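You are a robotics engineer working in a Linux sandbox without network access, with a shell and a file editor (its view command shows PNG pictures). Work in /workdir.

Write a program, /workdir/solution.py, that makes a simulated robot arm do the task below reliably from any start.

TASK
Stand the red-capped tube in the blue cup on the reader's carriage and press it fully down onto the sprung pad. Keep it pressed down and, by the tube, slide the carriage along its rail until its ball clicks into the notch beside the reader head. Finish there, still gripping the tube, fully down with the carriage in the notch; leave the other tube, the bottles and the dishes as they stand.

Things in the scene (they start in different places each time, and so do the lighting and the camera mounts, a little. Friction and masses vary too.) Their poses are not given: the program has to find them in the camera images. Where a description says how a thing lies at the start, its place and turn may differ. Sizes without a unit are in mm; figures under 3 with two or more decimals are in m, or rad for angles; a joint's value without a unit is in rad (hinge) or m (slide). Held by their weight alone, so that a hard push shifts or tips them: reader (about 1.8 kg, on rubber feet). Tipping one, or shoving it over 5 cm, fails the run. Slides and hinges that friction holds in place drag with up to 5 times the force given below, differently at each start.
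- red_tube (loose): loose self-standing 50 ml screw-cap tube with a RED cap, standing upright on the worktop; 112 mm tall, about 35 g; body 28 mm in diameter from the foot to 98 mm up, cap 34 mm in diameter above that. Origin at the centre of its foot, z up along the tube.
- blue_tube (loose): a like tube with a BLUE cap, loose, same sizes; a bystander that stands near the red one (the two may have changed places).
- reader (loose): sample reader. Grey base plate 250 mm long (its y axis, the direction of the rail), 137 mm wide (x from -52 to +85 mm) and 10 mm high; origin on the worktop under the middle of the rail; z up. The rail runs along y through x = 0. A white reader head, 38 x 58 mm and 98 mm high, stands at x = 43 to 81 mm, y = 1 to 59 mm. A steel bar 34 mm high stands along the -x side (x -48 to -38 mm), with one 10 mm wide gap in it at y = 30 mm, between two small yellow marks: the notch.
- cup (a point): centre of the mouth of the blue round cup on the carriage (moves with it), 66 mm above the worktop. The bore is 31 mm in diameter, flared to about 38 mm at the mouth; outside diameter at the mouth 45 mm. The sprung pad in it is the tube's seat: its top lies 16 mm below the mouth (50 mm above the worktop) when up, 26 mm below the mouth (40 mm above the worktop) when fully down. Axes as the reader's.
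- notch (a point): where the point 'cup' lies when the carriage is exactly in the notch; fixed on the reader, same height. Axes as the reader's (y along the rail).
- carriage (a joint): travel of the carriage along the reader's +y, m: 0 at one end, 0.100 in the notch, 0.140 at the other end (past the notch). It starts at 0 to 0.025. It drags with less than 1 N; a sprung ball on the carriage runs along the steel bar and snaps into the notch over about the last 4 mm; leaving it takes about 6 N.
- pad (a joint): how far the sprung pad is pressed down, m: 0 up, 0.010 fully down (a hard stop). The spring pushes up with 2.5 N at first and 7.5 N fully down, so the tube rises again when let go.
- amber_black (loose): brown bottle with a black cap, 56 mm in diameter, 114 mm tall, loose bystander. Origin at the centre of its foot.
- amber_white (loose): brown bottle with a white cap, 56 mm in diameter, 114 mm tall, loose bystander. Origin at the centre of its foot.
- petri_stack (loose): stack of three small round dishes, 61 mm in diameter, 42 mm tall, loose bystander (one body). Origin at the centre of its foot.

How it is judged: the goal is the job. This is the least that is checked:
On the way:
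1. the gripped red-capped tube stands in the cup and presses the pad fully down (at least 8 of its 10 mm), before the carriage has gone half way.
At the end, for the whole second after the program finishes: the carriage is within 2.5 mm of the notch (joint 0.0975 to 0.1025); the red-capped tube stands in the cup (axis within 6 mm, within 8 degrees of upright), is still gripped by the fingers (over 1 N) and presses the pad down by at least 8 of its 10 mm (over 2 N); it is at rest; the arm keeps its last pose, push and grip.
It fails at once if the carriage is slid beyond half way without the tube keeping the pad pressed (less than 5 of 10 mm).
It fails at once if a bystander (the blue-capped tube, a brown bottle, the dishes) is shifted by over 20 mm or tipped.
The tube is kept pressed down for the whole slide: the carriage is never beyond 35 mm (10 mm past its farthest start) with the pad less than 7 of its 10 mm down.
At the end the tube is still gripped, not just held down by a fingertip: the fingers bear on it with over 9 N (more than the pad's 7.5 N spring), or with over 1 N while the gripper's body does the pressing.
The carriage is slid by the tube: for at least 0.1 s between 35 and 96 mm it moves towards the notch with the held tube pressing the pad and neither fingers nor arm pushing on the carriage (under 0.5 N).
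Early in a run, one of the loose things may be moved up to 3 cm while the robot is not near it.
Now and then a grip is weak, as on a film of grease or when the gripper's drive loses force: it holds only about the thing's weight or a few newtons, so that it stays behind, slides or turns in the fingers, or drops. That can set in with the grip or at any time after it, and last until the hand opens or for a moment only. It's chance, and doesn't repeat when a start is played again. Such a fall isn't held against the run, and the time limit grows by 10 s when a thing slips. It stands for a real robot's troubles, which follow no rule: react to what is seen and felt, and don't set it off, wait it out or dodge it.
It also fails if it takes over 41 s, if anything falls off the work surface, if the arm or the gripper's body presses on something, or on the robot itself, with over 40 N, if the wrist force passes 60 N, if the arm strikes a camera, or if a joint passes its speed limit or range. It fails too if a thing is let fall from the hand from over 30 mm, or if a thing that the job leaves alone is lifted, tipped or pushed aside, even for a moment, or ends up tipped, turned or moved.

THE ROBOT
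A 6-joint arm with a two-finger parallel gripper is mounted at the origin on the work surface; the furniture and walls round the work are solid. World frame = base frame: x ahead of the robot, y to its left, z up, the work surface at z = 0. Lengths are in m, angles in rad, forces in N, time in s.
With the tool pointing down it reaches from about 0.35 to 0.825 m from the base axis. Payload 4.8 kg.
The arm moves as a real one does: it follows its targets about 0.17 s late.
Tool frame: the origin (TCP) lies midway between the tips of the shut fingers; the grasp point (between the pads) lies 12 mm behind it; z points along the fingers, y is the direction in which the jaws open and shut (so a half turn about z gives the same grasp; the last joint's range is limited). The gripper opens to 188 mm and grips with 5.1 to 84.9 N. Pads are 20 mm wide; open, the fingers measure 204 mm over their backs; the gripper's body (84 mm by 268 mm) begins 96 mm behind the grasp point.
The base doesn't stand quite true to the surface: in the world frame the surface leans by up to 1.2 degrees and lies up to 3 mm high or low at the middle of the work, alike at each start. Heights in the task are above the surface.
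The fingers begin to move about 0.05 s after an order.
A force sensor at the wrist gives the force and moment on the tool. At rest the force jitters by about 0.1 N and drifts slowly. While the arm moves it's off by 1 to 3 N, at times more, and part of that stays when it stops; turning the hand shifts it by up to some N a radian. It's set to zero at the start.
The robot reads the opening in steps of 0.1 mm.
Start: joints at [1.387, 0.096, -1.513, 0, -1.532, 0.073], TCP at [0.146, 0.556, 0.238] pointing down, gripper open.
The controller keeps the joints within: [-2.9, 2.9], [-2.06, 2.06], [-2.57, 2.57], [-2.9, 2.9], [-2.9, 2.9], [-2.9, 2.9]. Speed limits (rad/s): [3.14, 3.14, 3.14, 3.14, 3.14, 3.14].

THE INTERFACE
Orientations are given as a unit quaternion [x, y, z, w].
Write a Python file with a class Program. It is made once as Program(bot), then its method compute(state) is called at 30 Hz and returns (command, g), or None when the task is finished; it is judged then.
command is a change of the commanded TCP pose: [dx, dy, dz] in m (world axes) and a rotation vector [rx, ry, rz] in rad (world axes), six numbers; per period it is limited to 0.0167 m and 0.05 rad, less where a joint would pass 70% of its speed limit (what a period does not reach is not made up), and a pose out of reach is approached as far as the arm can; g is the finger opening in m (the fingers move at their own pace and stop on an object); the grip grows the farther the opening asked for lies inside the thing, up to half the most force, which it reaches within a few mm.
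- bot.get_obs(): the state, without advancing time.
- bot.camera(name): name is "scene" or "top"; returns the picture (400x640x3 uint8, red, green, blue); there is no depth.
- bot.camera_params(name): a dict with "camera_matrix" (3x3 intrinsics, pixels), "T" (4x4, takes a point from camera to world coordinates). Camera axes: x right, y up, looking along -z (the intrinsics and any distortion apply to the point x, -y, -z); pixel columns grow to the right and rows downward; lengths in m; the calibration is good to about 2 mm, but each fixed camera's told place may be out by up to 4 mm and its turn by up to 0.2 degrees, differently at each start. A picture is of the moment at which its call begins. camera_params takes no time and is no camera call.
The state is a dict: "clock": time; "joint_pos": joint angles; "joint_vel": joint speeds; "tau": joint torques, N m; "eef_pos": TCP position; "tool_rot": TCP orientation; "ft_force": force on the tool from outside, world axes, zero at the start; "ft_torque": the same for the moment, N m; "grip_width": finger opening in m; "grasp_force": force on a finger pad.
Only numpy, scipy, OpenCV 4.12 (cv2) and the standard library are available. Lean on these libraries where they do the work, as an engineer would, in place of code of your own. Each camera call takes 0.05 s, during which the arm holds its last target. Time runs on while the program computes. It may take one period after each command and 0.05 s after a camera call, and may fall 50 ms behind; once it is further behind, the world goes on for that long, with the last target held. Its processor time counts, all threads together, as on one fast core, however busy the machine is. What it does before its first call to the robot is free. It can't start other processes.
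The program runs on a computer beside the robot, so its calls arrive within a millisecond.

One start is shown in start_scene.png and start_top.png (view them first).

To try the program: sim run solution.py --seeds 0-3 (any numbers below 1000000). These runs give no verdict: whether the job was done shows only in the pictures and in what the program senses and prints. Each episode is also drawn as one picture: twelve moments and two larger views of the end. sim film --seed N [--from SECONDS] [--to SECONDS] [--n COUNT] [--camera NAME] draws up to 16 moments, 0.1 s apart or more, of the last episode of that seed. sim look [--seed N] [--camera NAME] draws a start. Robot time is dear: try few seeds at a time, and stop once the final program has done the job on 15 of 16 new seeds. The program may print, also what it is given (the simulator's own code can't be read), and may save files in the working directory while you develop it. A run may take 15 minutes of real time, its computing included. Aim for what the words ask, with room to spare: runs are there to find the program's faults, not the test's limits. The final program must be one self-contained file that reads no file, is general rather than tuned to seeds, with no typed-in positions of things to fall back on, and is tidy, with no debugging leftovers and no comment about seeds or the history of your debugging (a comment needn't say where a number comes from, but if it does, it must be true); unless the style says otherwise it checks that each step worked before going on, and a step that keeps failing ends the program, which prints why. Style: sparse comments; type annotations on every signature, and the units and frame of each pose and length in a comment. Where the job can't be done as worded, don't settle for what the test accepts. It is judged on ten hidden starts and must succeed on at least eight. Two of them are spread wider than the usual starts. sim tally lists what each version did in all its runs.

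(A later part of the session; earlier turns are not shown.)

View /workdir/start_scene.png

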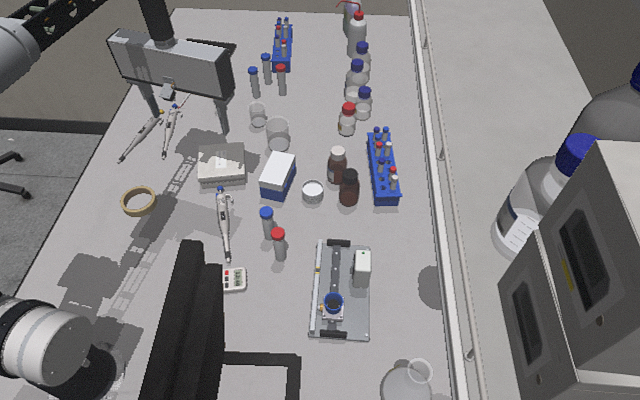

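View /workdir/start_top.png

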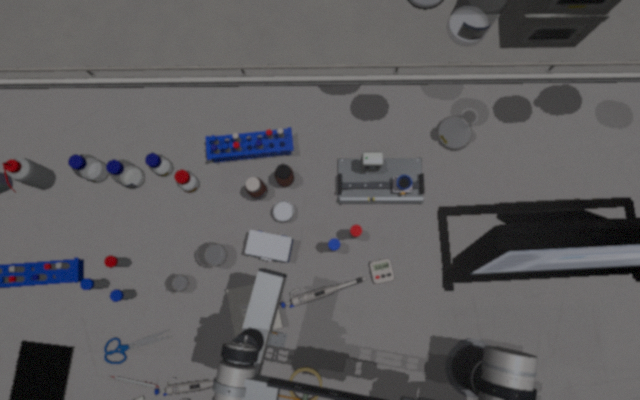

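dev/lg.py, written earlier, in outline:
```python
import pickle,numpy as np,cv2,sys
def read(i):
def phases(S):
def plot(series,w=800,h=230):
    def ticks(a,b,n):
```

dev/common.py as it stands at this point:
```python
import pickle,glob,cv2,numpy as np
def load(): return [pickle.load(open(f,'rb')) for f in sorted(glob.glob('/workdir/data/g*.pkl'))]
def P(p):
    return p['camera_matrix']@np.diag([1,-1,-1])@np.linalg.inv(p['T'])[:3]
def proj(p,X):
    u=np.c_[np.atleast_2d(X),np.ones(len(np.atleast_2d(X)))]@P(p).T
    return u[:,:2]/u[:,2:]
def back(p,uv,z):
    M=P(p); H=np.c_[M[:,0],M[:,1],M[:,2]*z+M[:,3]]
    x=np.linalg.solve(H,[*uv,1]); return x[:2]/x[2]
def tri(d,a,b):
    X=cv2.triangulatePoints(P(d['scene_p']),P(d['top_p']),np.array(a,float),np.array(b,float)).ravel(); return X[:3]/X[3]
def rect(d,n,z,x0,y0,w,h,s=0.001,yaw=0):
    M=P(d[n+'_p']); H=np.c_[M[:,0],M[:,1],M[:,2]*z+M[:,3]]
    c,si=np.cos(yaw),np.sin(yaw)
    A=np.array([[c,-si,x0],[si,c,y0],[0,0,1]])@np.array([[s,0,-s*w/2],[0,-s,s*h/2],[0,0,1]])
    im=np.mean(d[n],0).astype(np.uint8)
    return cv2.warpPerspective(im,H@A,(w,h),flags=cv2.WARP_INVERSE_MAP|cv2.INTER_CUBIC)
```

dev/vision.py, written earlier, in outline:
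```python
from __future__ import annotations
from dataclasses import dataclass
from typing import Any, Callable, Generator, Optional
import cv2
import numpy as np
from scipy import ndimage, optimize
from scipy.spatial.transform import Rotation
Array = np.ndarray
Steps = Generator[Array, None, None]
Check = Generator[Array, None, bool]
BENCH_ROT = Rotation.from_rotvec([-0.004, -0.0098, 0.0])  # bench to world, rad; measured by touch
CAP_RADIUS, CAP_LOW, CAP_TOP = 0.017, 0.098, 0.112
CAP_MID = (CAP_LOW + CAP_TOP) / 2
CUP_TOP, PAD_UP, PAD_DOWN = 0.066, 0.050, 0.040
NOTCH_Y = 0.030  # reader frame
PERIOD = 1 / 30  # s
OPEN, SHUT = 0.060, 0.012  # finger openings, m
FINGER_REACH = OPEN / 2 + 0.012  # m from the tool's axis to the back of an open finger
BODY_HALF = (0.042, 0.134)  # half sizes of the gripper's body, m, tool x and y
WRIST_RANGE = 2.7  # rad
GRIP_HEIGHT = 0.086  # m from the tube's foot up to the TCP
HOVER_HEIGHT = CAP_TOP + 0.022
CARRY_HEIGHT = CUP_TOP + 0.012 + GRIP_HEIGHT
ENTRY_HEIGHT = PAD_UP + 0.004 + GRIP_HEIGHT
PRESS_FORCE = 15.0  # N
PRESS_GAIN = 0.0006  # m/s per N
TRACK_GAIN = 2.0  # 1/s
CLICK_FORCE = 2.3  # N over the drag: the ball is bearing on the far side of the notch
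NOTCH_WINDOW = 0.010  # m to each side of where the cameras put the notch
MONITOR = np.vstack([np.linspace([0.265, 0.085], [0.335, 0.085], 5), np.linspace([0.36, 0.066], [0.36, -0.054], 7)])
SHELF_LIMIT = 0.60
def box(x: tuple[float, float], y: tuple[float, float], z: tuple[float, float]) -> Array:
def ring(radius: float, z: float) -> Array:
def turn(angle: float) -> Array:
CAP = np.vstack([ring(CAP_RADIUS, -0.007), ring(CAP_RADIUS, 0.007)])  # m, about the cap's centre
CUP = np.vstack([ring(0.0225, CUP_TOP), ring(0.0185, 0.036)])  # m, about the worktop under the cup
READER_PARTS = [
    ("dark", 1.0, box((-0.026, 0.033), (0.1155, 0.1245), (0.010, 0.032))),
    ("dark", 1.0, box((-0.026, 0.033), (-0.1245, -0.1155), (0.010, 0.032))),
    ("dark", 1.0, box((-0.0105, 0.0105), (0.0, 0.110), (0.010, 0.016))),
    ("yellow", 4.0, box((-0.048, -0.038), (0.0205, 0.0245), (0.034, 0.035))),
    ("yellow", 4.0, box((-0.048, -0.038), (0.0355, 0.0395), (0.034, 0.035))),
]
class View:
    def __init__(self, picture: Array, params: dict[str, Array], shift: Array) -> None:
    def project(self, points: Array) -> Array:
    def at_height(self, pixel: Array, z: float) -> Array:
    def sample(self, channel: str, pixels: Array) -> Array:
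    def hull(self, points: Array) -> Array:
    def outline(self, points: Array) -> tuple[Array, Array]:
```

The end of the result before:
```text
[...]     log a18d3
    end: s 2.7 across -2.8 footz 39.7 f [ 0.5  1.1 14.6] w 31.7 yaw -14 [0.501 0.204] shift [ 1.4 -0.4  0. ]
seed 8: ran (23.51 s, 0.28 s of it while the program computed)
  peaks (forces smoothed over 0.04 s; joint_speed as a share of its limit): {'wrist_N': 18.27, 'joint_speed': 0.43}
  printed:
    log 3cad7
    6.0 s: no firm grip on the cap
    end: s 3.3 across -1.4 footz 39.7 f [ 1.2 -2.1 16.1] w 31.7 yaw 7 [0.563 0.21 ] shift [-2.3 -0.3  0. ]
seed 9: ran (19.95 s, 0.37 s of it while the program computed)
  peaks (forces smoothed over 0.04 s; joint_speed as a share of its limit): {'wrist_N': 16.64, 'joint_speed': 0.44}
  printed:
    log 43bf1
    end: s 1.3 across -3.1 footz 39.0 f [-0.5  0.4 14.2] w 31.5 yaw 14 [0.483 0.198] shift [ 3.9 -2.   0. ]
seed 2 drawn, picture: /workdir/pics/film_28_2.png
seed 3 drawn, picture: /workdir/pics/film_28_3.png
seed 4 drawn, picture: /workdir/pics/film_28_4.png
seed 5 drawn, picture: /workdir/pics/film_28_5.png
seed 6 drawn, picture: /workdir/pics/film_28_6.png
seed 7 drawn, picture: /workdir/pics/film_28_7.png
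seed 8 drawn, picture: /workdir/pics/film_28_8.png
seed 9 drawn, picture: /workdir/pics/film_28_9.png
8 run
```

```bash
cd /workdir; python3 - <<'E'
import sys; sys.path.insert(0,'dev')
from lg import *
ids='0853b 43d3f 72e44 b2408 76c81 a18d3 3cad7 43bf1'.split()
ims=[slideplot(read(i)[0],480) for i in ids]
cv2.imwrite('pics/z1.png',np.vstack([np.hstack(ims[:4]),np.hstack(ims[4:])]))
for i in ('43d3f','b2408','3cad7'):
    S,P=read(i); print(i,[(round(s['t'],2),round(s['w']*1e3,1),round(s['gf'],1)) for s in S if 'close' in s['tag']][4:30:2])
phases(read('0853b')[0])
T=[]
for i in ids:
    S,P=read(i); P=[p for p in P if p[0]=='scene']
    sys.path.insert(0,'dev'); from common import proj
    col=[]
    for p in (P[-2],P[-1]):
        u=proj(p[2],p[3]['eef_pos']-[0,0,.03])[0].astype(int); col.append(cv2.resize(p[1][u[1]-50:u[1]+60,u[0]-50:u[0]+50,::-1],None,fx=4,fy=4,interpolation=cv2.INTER_CUBIC))
    T.append(np.vstack(col))
cv2.imwrite('pics/z2.png',np.vstack([np.hstack(T[:4]),np.hstack(T[4:])]))
E
```

View /workdir/pics/z1.png

View /workdir/pics/z2.png

```text
43d3f [(5.14, 48.6, 0.0), (5.21, 33.8, 0.0), (5.28, 31.6, 42.4), (5.34, 31.6, 42.4), (5.41, 31.6, 42.4), (5.47, 32.3, 4.9), (9.29, 60.0, 0.0), (9.36, 54.7, 0.0), (9.43, 41.4, 0.0), (9.49, 31.5, 42.4), (9.56, 31.5, 42.4), (9.62, 31.5, 42.4), (9.69, 31.5, 42.4)]
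b2408 [(5.52, 48.6, 0.0), (5.58, 33.8, 0.0), (5.65, 31.5, 42.4), (5.72, 31.5, 42.4), (5.78, 31.5, 42.4), (5.85, 31.7, 16.7), (9.35, 60.0, 0.0), (9.42, 54.7, 0.0), (9.48, 41.4, 0.0), (9.55, 31.5, 42.1), (9.62, 31.5, 42.1), (9.68, 31.5, 42.1), (9.75, 31.5, 42.1)]
3cad7 [(5.67, 48.6, 0.0), (5.73, 33.8, 0.0), (5.8, 31.9, 42.5), (5.87, 31.9, 42.4), (5.93, 31.9, 42.5), (6.0, 32.8, 4.7), (8.92, 60.0, 0.0), (8.98, 54.7, 0.0), (9.05, 41.4, 0.0), (9.12, 31.8, 42.4), (9.18, 31.8, 42.4), (9.25, 31.8, 42.4), (9.32, 31.8, 42.4)]
0.00 pick/sight_tube/travel_to [147.9 556.6 236.1] [75.2  0.2  0.8] f [0. 0. 0.] w 188.1 gf 0
2.65 pick/sight_tube/travel_to/settle [459.1 376.9 139.7] [-82.3   0.    0.3] f [ 1.9 -2.  -1.1] w 60.0 gf 0
2.98 pick/place [466.3 373.1 137.4] [-85.9  -0.    0.3] f [-0.5  0.1 -0.3] w 60.0 gf 0
3.23 pick/place/settle [466.9 373.1 137.1] [-86.   -0.    0.2] f [-0.3 -0.8 -0.3] w 60.0 gf 0
3.60 pick/place [468.4 373.2 134.8] [-86.1  -0.   -0.1] f [-0.2 -0.3  0.4] w 60.0 gf 0
3.70 pick/place/settle [467.7 373.4 134.3] [-86.   -0.   -0.1] f [ 0.  -0.5  0.5] w 60.0 gf 0
3.90 pick/tare [465.4 374.1 132.7] [-85.8  -0.1   0. ] f [-0.4  0.1  0.4] w 60.0 gf 0
4.00 pick/lower [465.1 374.2 132.5] [-85.8  -0.2   0.1] f [ 0.1  0.1 -0. ] w 60.0 gf 0
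5.20 pick/grip_standing/close [464.4 375.   86.6] [-85.7  -0.1   0.1] f [-0.  -0.1 -0.6] w 60.0 gf 0
5.70 pick/grip_standing [464.2 375.1  86.3] [-85.7  -0.1   0.1] f [-0.2 -0.2  0.1] w 31.8 gf 42
6.17 pick/rise [464.3 375.   86.2] [-85.7  -0.1   0.1] f [-0.2  0.2 11. ] w 31.8 gf 42
6.90 insert/travel_to [464.9 374.6 152. ] [-85.8  -0.1   0.1] f [-0.2 -0.4  0.8] w 31.8 gf 42
7.60 insert/travel_to/settle [536.3 275.3 167.7] [-92.7  -0.2  -0.5] f [ 4.4 -6.9  0.4] w 31.8 gf 42
7.90 insert/place [542.3 266.3 165.2] [-93.7   0.1  -0. ] f [-0.5 -0.3 -0.8] w 31.8 gf 42
8.56 insert/place/settle [534.5 242.1 163.1] [-93.4  -0.    0.2] f [-0.  -0.1 -1.5] w 31.8 gf 42
8.86 insert/place [534.  232.2 163. ] [-93.8  -0.1   0.2] f [-0.  -0.3 -0.8] w 31.8 gf 42
8.96 insert/place/settle [534.3 232.2 163. ] [-93.8  -0.    0.1] f [ 0.1 -0.2 -1. ] w 31.8 gf 42
9.16 insert/tare [534.6 232.6 163.8] [-93.8   0.1  -0.1] f [ 0.1 -0.5 -1. ] w 31.8 gf 42
9.26 insert/lower [534.4 233.1 163.9] [-93.7   0.1  -0.1] f [-0.   0.1  0. ] w 31.8 gf 42
10.46 seat_and_slide [533.9 234.6 140.4] [-93.5   0.   -0.1] f [-0.4 -0.   0.4] w 31.8 gf 42
12.12 seat_and_slide/tare [533.6 234.2 139.2] [-13.8  -0.   -0. ] f [-0.5 -1.1  0.4] w 31.8 gf 42
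12.22 seat_and_slide/press [533.6 234.2 139.3] [-13.8  -0.   -0. ] f [ 0.1 -0.1 -0. ] w 31.8 gf 42
13.09 seat_and_slide/press/drive/push [534.8 235.2 128.8] [-13.8   0.2  -0.2] f [-0.5  1.   6.3] w 31.8 gf 42
14.12 seat_and_slide/slide/drive/push [535.  235.3 126.2] [-13.8   0.1  -0.1] f [-1.   0.9 13. ] w 31.8 gf 42
17.82  [552.7 313.4 126. ] [-13.7   0.1   0. ] f [ 0.1  0.5 15.4] w 31.8 gf 42
```

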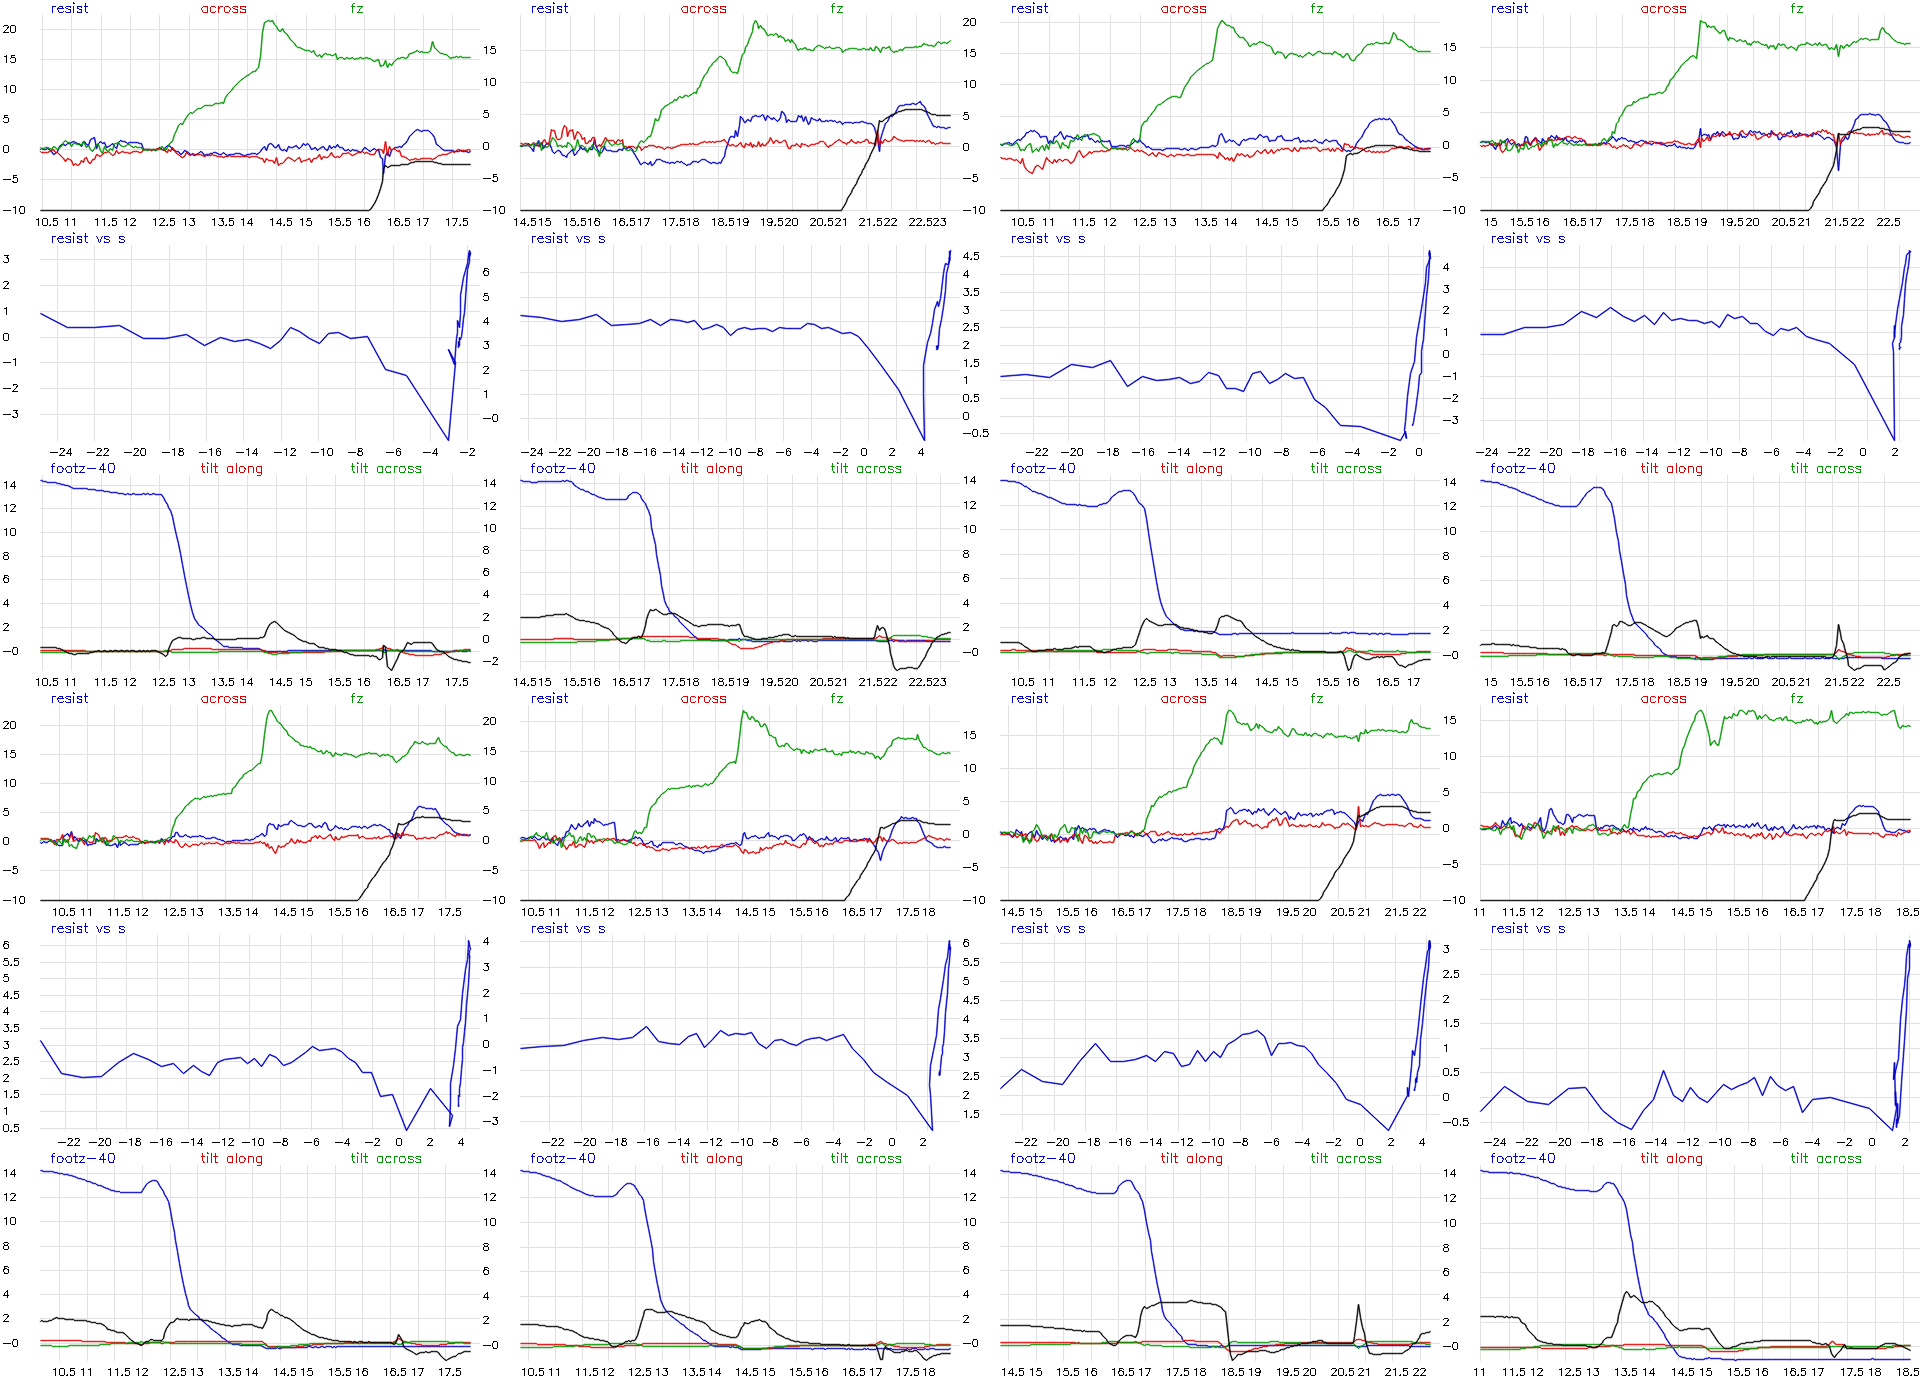

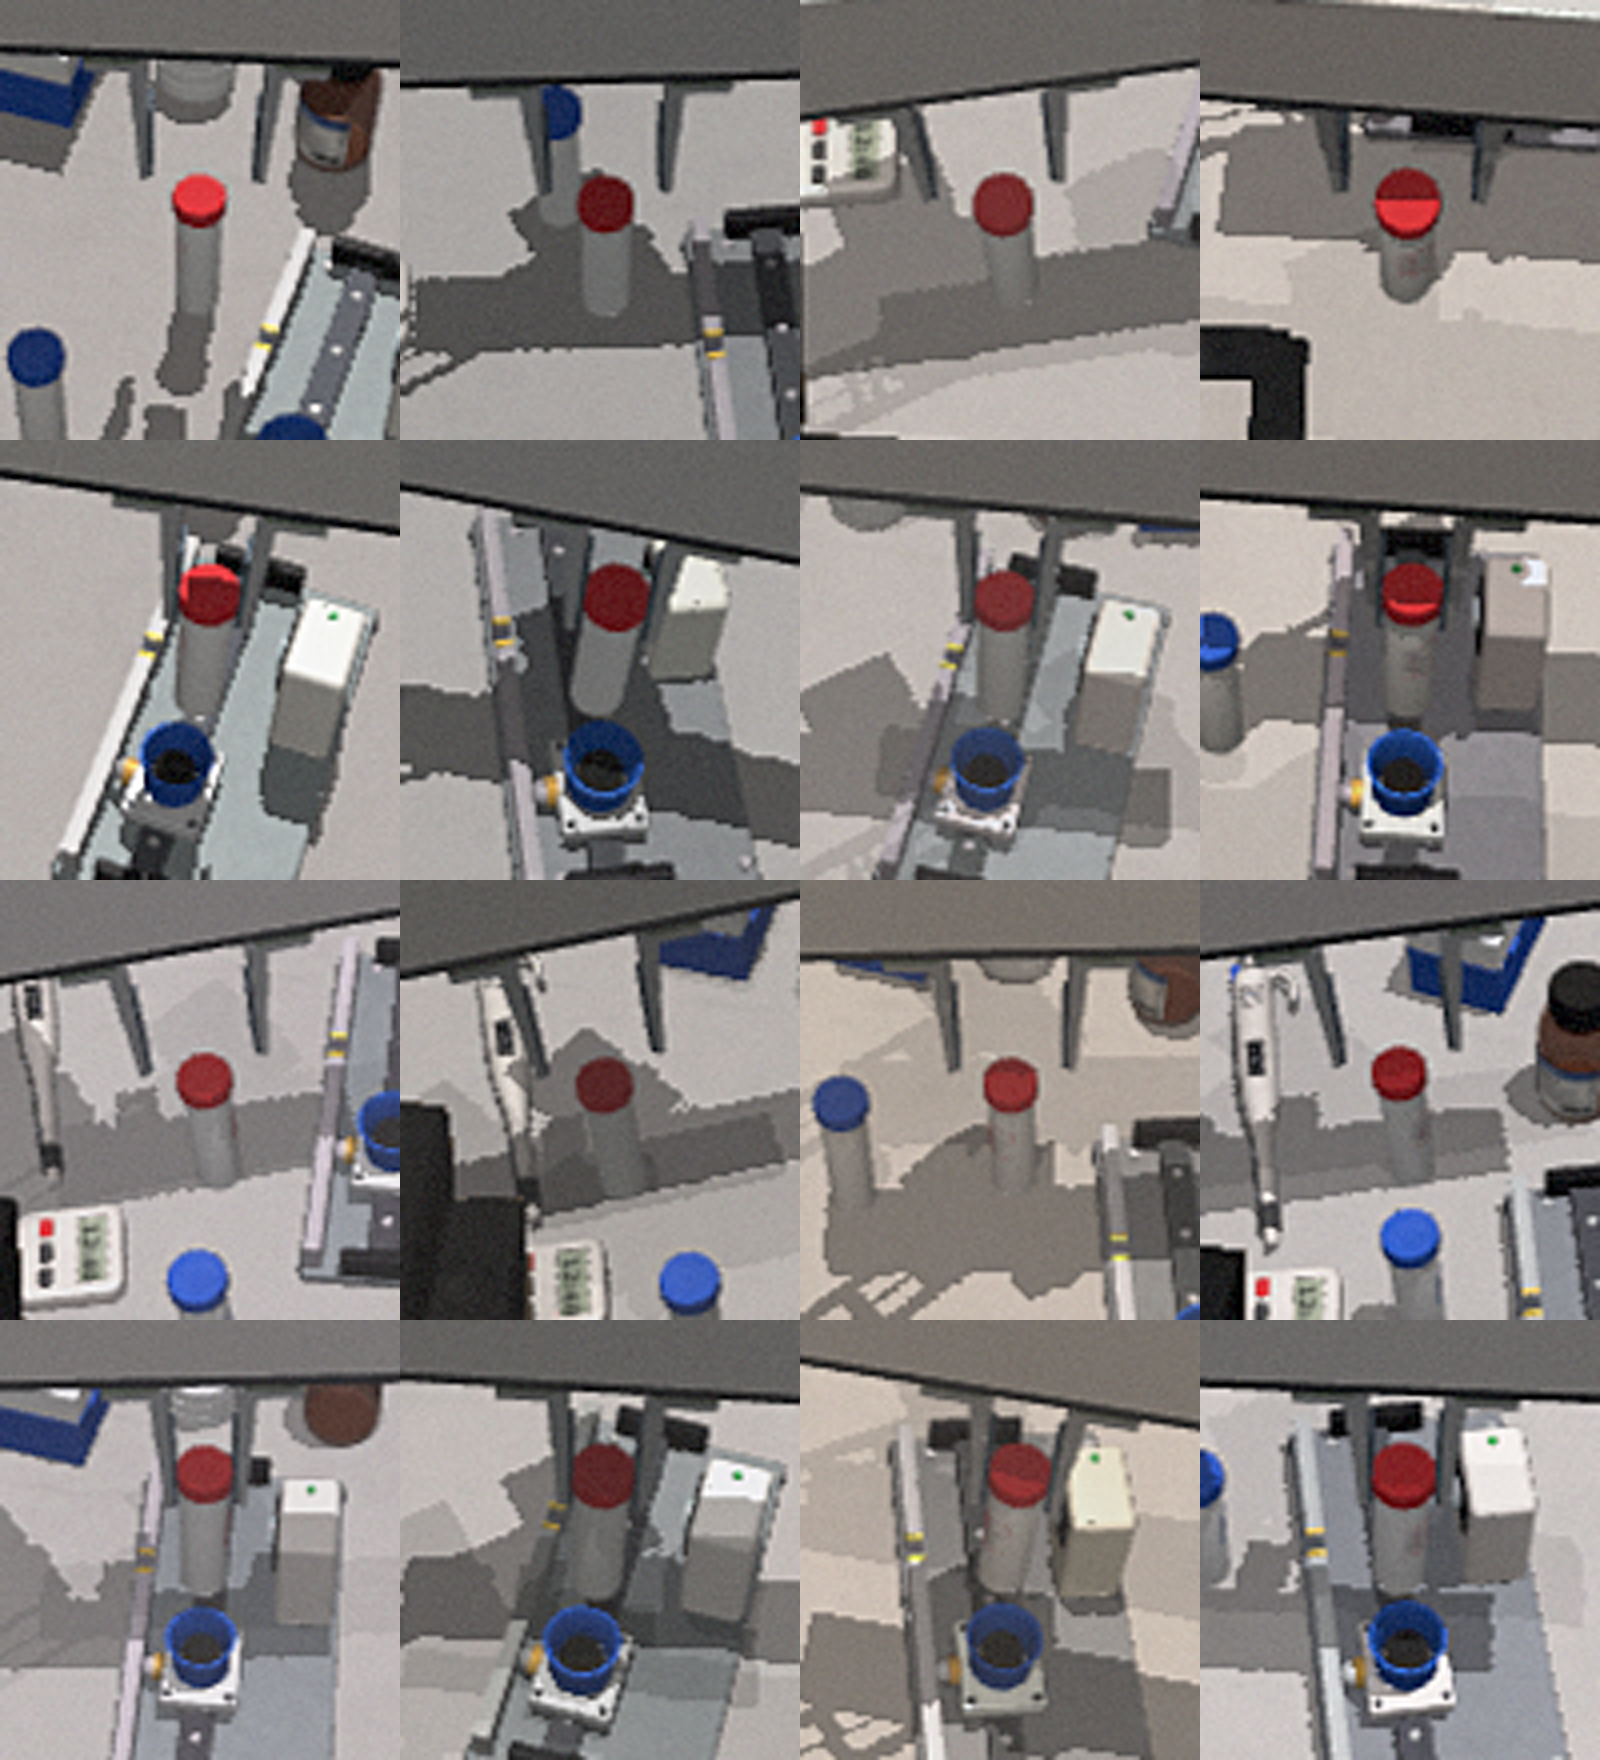

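```bash
cd /workdir; python3 - <<'E'
import sys; sys.path.insert(0,'dev')
from lg import *
for i in ('43d3f','b2408','3cad7'):
    S,P=read(i); k=next(j for j,s in enumerate(S) if s['gf']>30); print(i,[(round(s['t'],2),round(s['w']*1e3,1),round(s['gf'],2)) for s in S[k:k+13]])
phases(read('43d3f')[0])
# arm geometry
from scipy.optimize import least_squares
Q=[];X=[]
for i in '0853b 43d3f 72e44 b2408'.split():
    for s in read(i)[0][::5]: Q.append(s['q']);X.append(s['eef'])
Q=np.array(Q);X=np.array(X)
from scipy.spatial.transform import Rotation as R
def frames(q):
    M=np.eye(3);o=[]
    for a,ax in zip(q,([0,0,1],[0,-1,0],[0,-1,0],[0,0,1],[0,-1,0],[0,0,1])):
        M=M@R.from_rotvec(np.array(ax)*a).as_matrix();o.append(M)
    return o
A=np.array([np.hstack([np.eye(3)[:,2:]]+[f[:,k] for f,k in zip(frames(q),(slice(0,2),slice(2,3),slice(0,1),slice(2,3),slice(2,3),slice(0,2)))]) for q in Q]).reshape(-1,9)
c,res,*_=np.linalg.lstsq(A,X.ravel(),rcond=None); np.set_printoptions(precision=4); print(c,np.abs(A@c-X.ravel()).max(), frames(Q[0])[-1])
E
sim tally
```

```text
43d3f [(5.24, 31.6, 42.4), (5.28, 31.6, 42.39), (5.31, 31.6, 42.38), (5.34, 31.6, 42.38), (5.38, 31.6, 42.38), (5.41, 31.6, 42.42), (5.44, 31.9, 13.35), (5.47, 32.3, 4.89), (5.51, 32.4, 3.63), (5.54, 32.4, 3.36), (5.58, 33.4, 0.0), (5.61, 37.6, 0.0), (5.64, 43.9, 0.0)]
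b2408 [(5.62, 31.6, 42.39), (5.65, 31.5, 42.38), (5.68, 31.5, 42.38), (5.72, 31.5, 42.38), (5.75, 31.5, 42.38), (5.78, 31.5, 42.41), (5.82, 31.7, 20.04), (5.85, 31.7, 16.71), (5.88, 31.7, 15.98), (5.92, 31.7, 15.81), (5.95, 32.7, 0.0), (5.98, 37.0, 0.0), (6.02, 43.2, 0.0)]
3cad7 [(5.77, 31.9, 42.47), (5.8, 31.9, 42.45), (5.83, 31.9, 42.45), (5.87, 31.9, 42.45), (5.9, 31.9, 42.45), (5.93, 31.9, 42.45), (5.97, 32.4, 13.35), (6.0, 32.8, 4.71), (6.03, 32.8, 3.38), (6.07, 32.8, 3.11), (6.1, 33.7, 0.0), (6.13, 38.1, 0.0), (6.17, 44.3, 0.0)]
0.00 pick/sight_tube/travel_to [147.9 556.6 236.1] [75.2  0.2  0.8] f [0. 0. 0.] w 188.1 gf 0
2.58 pick/sight_tube/travel_to/settle [424.4 285.9 143.1] [-76.5   0.1  -0. ] f [ 2.2 -4.2 -1.7] w 60.0 gf 0
2.91 pick/place [429.5 279.2 138.8] [-80.1   0.1   0.2] f [-0.3 -0.7 -0.7] w 60.0 gf 0
3.17 pick/place/settle [429.1 278.4 137. ] [-80.1  -0.1   0.2] f [-0.  -0.1  0.1] w 60.0 gf 0
3.41 pick/place [428.7 277.1 132.5] [-80.3  -0.2   0.1] f [-0.4 -0.6 -0.5] w 60.0 gf 0
3.54 pick/place/settle [428.7 277.3 132.3] [-80.2  -0.2   0.1] f [-0.4 -0.4 -0.3] w 60.0 gf 0
3.74 pick/tare [427.8 279.2 132.3] [-80.   -0.1   0.1] f [-0.5 -0.3 -0.3] w 60.0 gf 0
3.84 pick/lower [427.6 279.6 132.3] [-80.   -0.1   0.1] f [-0.1 -0.  -0. ] w 60.0 gf 0
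5.01 pick/grip_standing/close [427.8 280.8  87.9] [-79.9  -0.   -0.1] f [-0.  -0.1 -0. ] w 60.0 gf 0
5.51 pick/release [427.6 280.9  87.5] [-79.9  -0.   -0. ] f [ 0.4 -0.2 -0.5] w 32.4 gf 4
5.81 pick/rise [427.6 280.9  87.5] [-79.9  -0.   -0. ] f [ 0.3 -0.   0. ] w 59.5 gf 0
6.38 pick/sight_tube/travel_to [427.7 280.3 125.8] [-80.  -0.   0.] f [0.2 0.6 0.4] w 60.0 gf 0
6.47 pick/sight_tube/travel_to/settle [428.  280.5 132.2] [-80.   0.  -0.] f [ 0.1 -0.4  0.8] w 60.0 gf 0
6.67 pick/sight_tube/travel_to [428.2 280.5 134.7] [-80.1   0.1  -0.1] f [0.1 0.3 0.4] w 60.0 gf 0
6.91 pick/sight_tube/travel_to/settle [428.4 280.6 135.5] [-80.2   0.2  -0.1] f [ 0.2 -0.1 -0.4] w 60.0 gf 0
7.24 pick/place [422.9 281.3 135.9] [-79.8   0.    0. ] f [ 0.7 -0.1 -0.2] w 60.0 gf 0
7.46 pick/place/settle [421.7 281.5 135.1] [-79.7  -0.    0.1] f [-0.3 -0.5 -0. ] w 60.0 gf 0
7.66 pick/place [422.5 283.1 134.7] [-79.7   0.1  -0.1] f [ 0.2 -0.4 -0. ] w 60.0 gf 0
7.76 pick/place/settle [422.7 283.3 134.7] [-79.7   0.2  -0.1] f [ 0.2 -0.2  0.1] w 60.0 gf 0
7.99 pick/tare [422.2 283.  132.1] [-79.7  -0.    0.1] f [ 0.  -0.1 -0.1] w 60.0 gf 0
8.09 pick/lower [422.4 282.6 131.7] [-79.7  -0.1   0.1] f [-0. -0. -0.] w 60.0 gf 0
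9.26 pick/grip_standing/close [423.9 282.   86.5] [-79.8  -0.1   0. ] f [-0.4  0.1 -0.1] w 60.0 gf 0
9.76 pick/grip_standing [423.9 282.   86.2] [-79.8  -0.1   0. ] f [-0.3  0.   0.3] w 31.5 gf 42
10.19 pick/rise [423.9 282.8  86.1] [-79.7  -0.1  -0. ] f [-2.2 -0.6 12.8] w 31.4 gf 42
10.93 insert/travel_to [424.1 280.9 151.6] [-79.8  -0.3   0.1] f [-0.5  0.2  0.8] w 31.5 gf 42
11.69 insert/travel_to/settle [542.1 193.6 166.4] [-92.9  -0.4  -0.6] f [ 2.9 -4.  -0.3] w 31.5 gf 42
12.03 insert/place [552.2 186.5 164.6] [-94.3  -0.1  -0.1] f [-0.2  0.3 -0.8] w 31.5 gf 42
12.68 insert/place/settle [558.2 157.7 163.1] [-94.5  -0.1   0.1] f [ 0.2  0.7 -0.4] w 31.5 gf 42
12.88 insert/place [557.3 151.6 163.3] [-94.5  -0.1   0.3] f [-0.2  0.5 -0.8] w 31.5 gf 42
12.98 insert/place/settle [557.  151.7 163.4] [-94.4  -0.1   0.3] f [ 0.1  0.6 -0.8] w 31.5 gf 42
13.18 insert/tare [557.5 151.9 164.1] [-94.3   0.   -0. ] f [-0.2  0.2 -0.8] w 31.5 gf 42
13.28 insert/lower [557.5 152.7 164.1] [-94.3   0.1  -0.1] f [ 0.  -0.2  0.1] w 31.5 gf 42
14.48 seat_and_slide [558.2 154.6 140.3] [-94.1   0.1  -0.3] f [ 0.5 -0.1 -0.1] w 31.5 gf 42
16.48 seat_and_slide/tare [556.2 156.6 138.6] [13.9 -0.   0.1] f [0.8 0.7 0.2] w 31.5 gf 42
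16.58 seat_and_slide/press [556.  156.4 138.6] [13.8  0.   0.1] f [-0.1  0.3  0. ] w 31.5 gf 42
17.45 seat_and_slide/press/drive/push [558.6 155.  129.1] [13.4  0.3 -0.1] f [-0.8  2.4  6.3] w 31.5 gf 42
18.48 seat_and_slide/slide/drive/push [558.  153.5 125.9] [13.2  0.1 -0.1] f [ 0.1  2.8 13.7] w 31.5 gf 42
23.22  [534.4 252.5 125.8] [13.1  0.   0. ] f [ 1.4 -2.6 16.8] w 31.4 gf 42
[ 0.9059  0.5018 -0.0504 -1.1496  0.1166  0.0553 -0.5126  0.0027 -0.0016] 0.07964389920258155 [[-0.2524 -0.9671  0.0323]
 [-0.9469  0.2538  0.1974]
 [-0.1991  0.0192 -0.9798]]
version 1, dev/grab.py: 2 runs, on seeds 0-1; peak wrist force 0 N, highest fall 0 mm, largest shift of a thing to be left alone 0 mm
version 2, dev/grab.py: 14 runs, on seeds 2-15; peak wrist force 0 N, highest fall 0 mm, largest shift of a thing to be left alone 0 mm
version 3, dev/exp.py: 1 runs, on seeds 0; peak wrist force 21 N, highest fall 0 mm, largest shift of a thing to be left alone 0 mm
version 4, dev/exp.py: 1 runs, on seeds 0; peak wrist force 58 N, highest fall 2 mm, largest shift of a thing to be left alone 0 mm
version 5, dev/exp.py: 2 runs, on seeds 0-1; peak wrist force 21 N, highest fall 0 mm, largest shift of a thing to be left alone 0 mm
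version 6, dev/exp.py: 8 runs, on seeds 2-9; peak wrist force 22 N, highest fall 0 mm, largest shift of a thing to be left alone 0 mm
The program as it stands hasn't run.
```

```bash
cd /workdir; sim film --seed 3 --from 4.8 --to 7.8 --n 16 --camera scene; python3 - <<'E'
import cv2,numpy as np,glob,os,sys
sys.path.insert(0,'dev')
from lg import *
f=max(glob.glob('pics/part*'),key=os.path.getmtime); im=cv2.imread(f).astype(int); T=[]
for i in range(16):
    t=im[i//4*225:i//4*225+225,i%4*300:i%4*300+300][110:170,115:175]; m=(t[...,2]-t[...,:2].max(2)>40)
    T.append(cv2.resize(t.astype(np.uint8),None,fx=5,fy=5,interpolation=cv2.INTER_CUBIC))
cv2.imwrite('pics/z1.png',np.vstack([np.hstack(T[i:i+4]) for i in range(0,16,4)]))
for i in ('43d3f','b2408','3cad7'):
  last=None
  for s in read(i)[0]:
    if s['cap'] is not None and (last is None or (s['cap']!=last).any()): print(i,round(s['t'],2),s['cap']*1e3); last=s['cap']
E
```

View /workdir/pics/z1.png

```text
picture: /workdir/pics/part_3_3.png
43d3f 0.0 [428.5 279.4 105. ]
43d3f 2.91 [428.5 279.4 105. ]
43d3f 6.67 [422.  281.9 105. ]
43d3f 7.24 [423.4 282.1 105. ]
b2408 0.0 [477.7 132.  105. ]
b2408 3.05 [496.4 118.3 105. ]
b2408 3.7 [496.3 118.3 105. ]
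b2408 7.05 [506.7 115.3 105. ]
b2408 7.67 [506.7 115.3 105. ]
3cad7 0.0 [423.1 342.9 105. ]
3cad7 2.92 [439.8 348.1 105. ]
3cad7 3.5 [439.8 347.9 105. ]
3cad7 7.2 [439.4 348.3 105. ]
```

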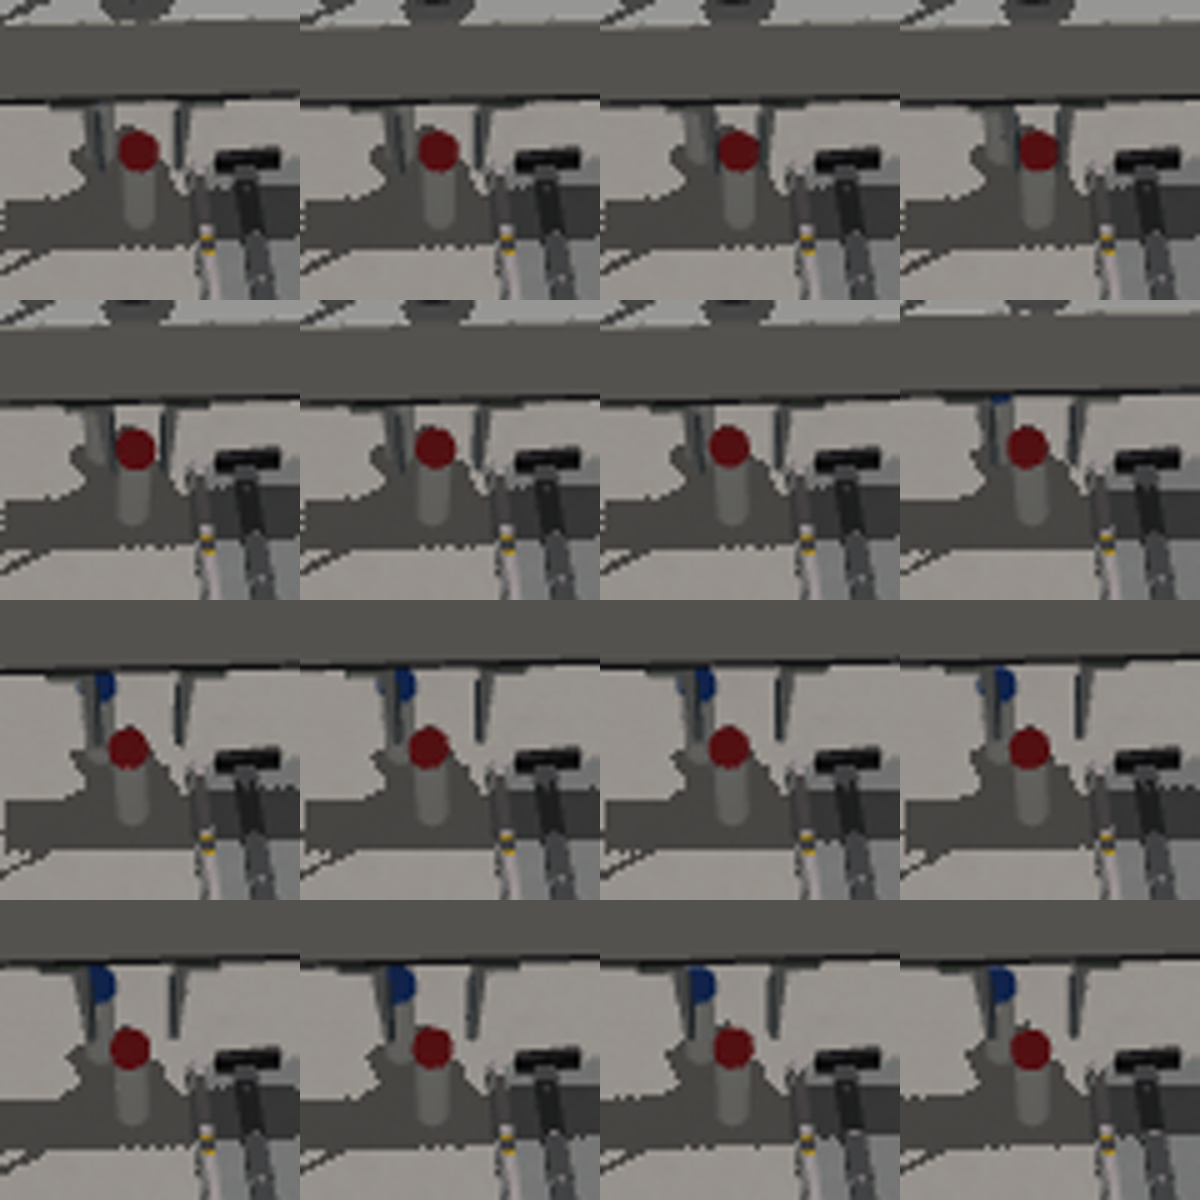

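```bash
cd /workdir; cat > dev/a8.py <<'E'
from common import load,cv2,np
from lg import read
from vision import *
np.set_printoptions(precision=2,suppress=True)
def norm(im): return im/np.median(im[::8,::8].reshape(-1,3),0)
def feats(p):
    r,g,b=p.T; L=p.max(1)+.3
    return [(r-np.maximum(g,b))/L,(r-np.maximum(g,b)-2*(g-b).clip(0))/L,(r-np.maximum(g,b)-3*(g-b))/L]
for d in load():
    vt=View(d['top'][0],d['top_p'],np.zeros(3)); v=View(d['scene'][0],d['scene_p'],np.zeros(3)); im=norm(d['scene'][0])
    px=[]
    for b in find_bottles(vt):
        if b[0]>.2:
            u=v.project(b+[0,0,.05]).astype(int); p=im[u[1]-14:u[1]+14,u[0]-10:u[0]+10].reshape(-1,3); px.append(p[feats(p)[0]>.1])
    p=np.vstack(px); print('amber',np.median(p,0),np.array([np.percentile(f,[50,95]) for f in feats(p)]).ravel())
for i in '0853b 43d3f 72e44 b2408 76c81 a18d3 3cad7 43bf1'.split():
    P=[p for p in read(i)[1] if p[0]=='scene']; n,im,par,s=P[-1]; v=View(im,par,np.zeros(3)); u=v.project(BENCH_ROT.inv().apply(s['eef_pos'])+[0,0,.019]).astype(int)
    p=norm(im)[u[1]-3:u[1]+4,u[0]-3:u[0]+4].reshape(-1,3); print('cap',np.median(p,0),np.array([np.percentile(f,[5,50]) for f in feats(p)]).ravel())
E
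python3 dev/a8.py
```

```text
amber [0.49 0.38 0.37] [0.13 0.18 0.1  0.15 0.07 0.16]
amber [0.41 0.25 0.2 ] [ 0.21  0.27  0.06  0.18 -0.01  0.16]
amber [0.4  0.27 0.22] [ 0.18  0.29  0.05  0.21 -0.01  0.21]
amber [0.43 0.23 0.17] [ 0.23  0.32  0.07  0.22 -0.    0.2 ]
amber [0.51 0.39 0.35] [0.14 0.2  0.05 0.14 0.01 0.11]
amber [0.39 0.28 0.24] [0.16 0.24 0.06 0.19 0.01 0.19]
amber [0.49 0.37 0.34] [0.14 0.2  0.07 0.14 0.04 0.15]
amber [0.45 0.35 0.33] [0.12 0.17 0.06 0.13 0.03 0.15]
amber [0.52 0.37 0.35] [0.16 0.22 0.08 0.17 0.05 0.17]
amber [0.53 0.43 0.4 ] [0.12 0.16 0.07 0.13 0.04 0.13]
amber [0.41 0.29 0.24] [ 0.18  0.28  0.06  0.15 -0.01  0.11]
amber [0.42 0.26 0.21] [ 0.2   0.31  0.06  0.24 -0.01  0.24]
amber [0.47 0.36 0.35] [0.13 0.48 0.08 0.46 0.06 0.48]
amber [0.43 0.27 0.22] [ 0.19  0.3   0.04  0.21 -0.04  0.18]
amber [0.52 0.41 0.39] [0.12 0.16 0.08 0.15 0.06 0.16]
amber [0.44 0.24 0.16] [ 0.23  0.33  0.05  0.21 -0.03  0.21]
cap [0.79 0.2  0.23] [0.48 0.51 0.46 0.51 0.47 0.57]
cap [0.7  0.2  0.21] [0.46 0.49 0.44 0.48 0.42 0.52]
cap [0.75 0.3  0.31] [0.39 0.42 0.38 0.41 0.37 0.42]
cap [0.75 0.19 0.21] [0.48 0.52 0.47 0.52 0.48 0.56]
cap [0.83 0.32 0.33] [0.43 0.44 0.42 0.44 0.42 0.47]
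cap [0.58 0.25 0.26] [0.33 0.36 0.31 0.35 0.29 0.4 ]
cap [0.75 0.32 0.33] [0.38 0.42 0.36 0.42 0.37 0.46]
cap [0.74 0.19 0.2 ] [0.49 0.52 0.49 0.51 0.51 0.56]
```

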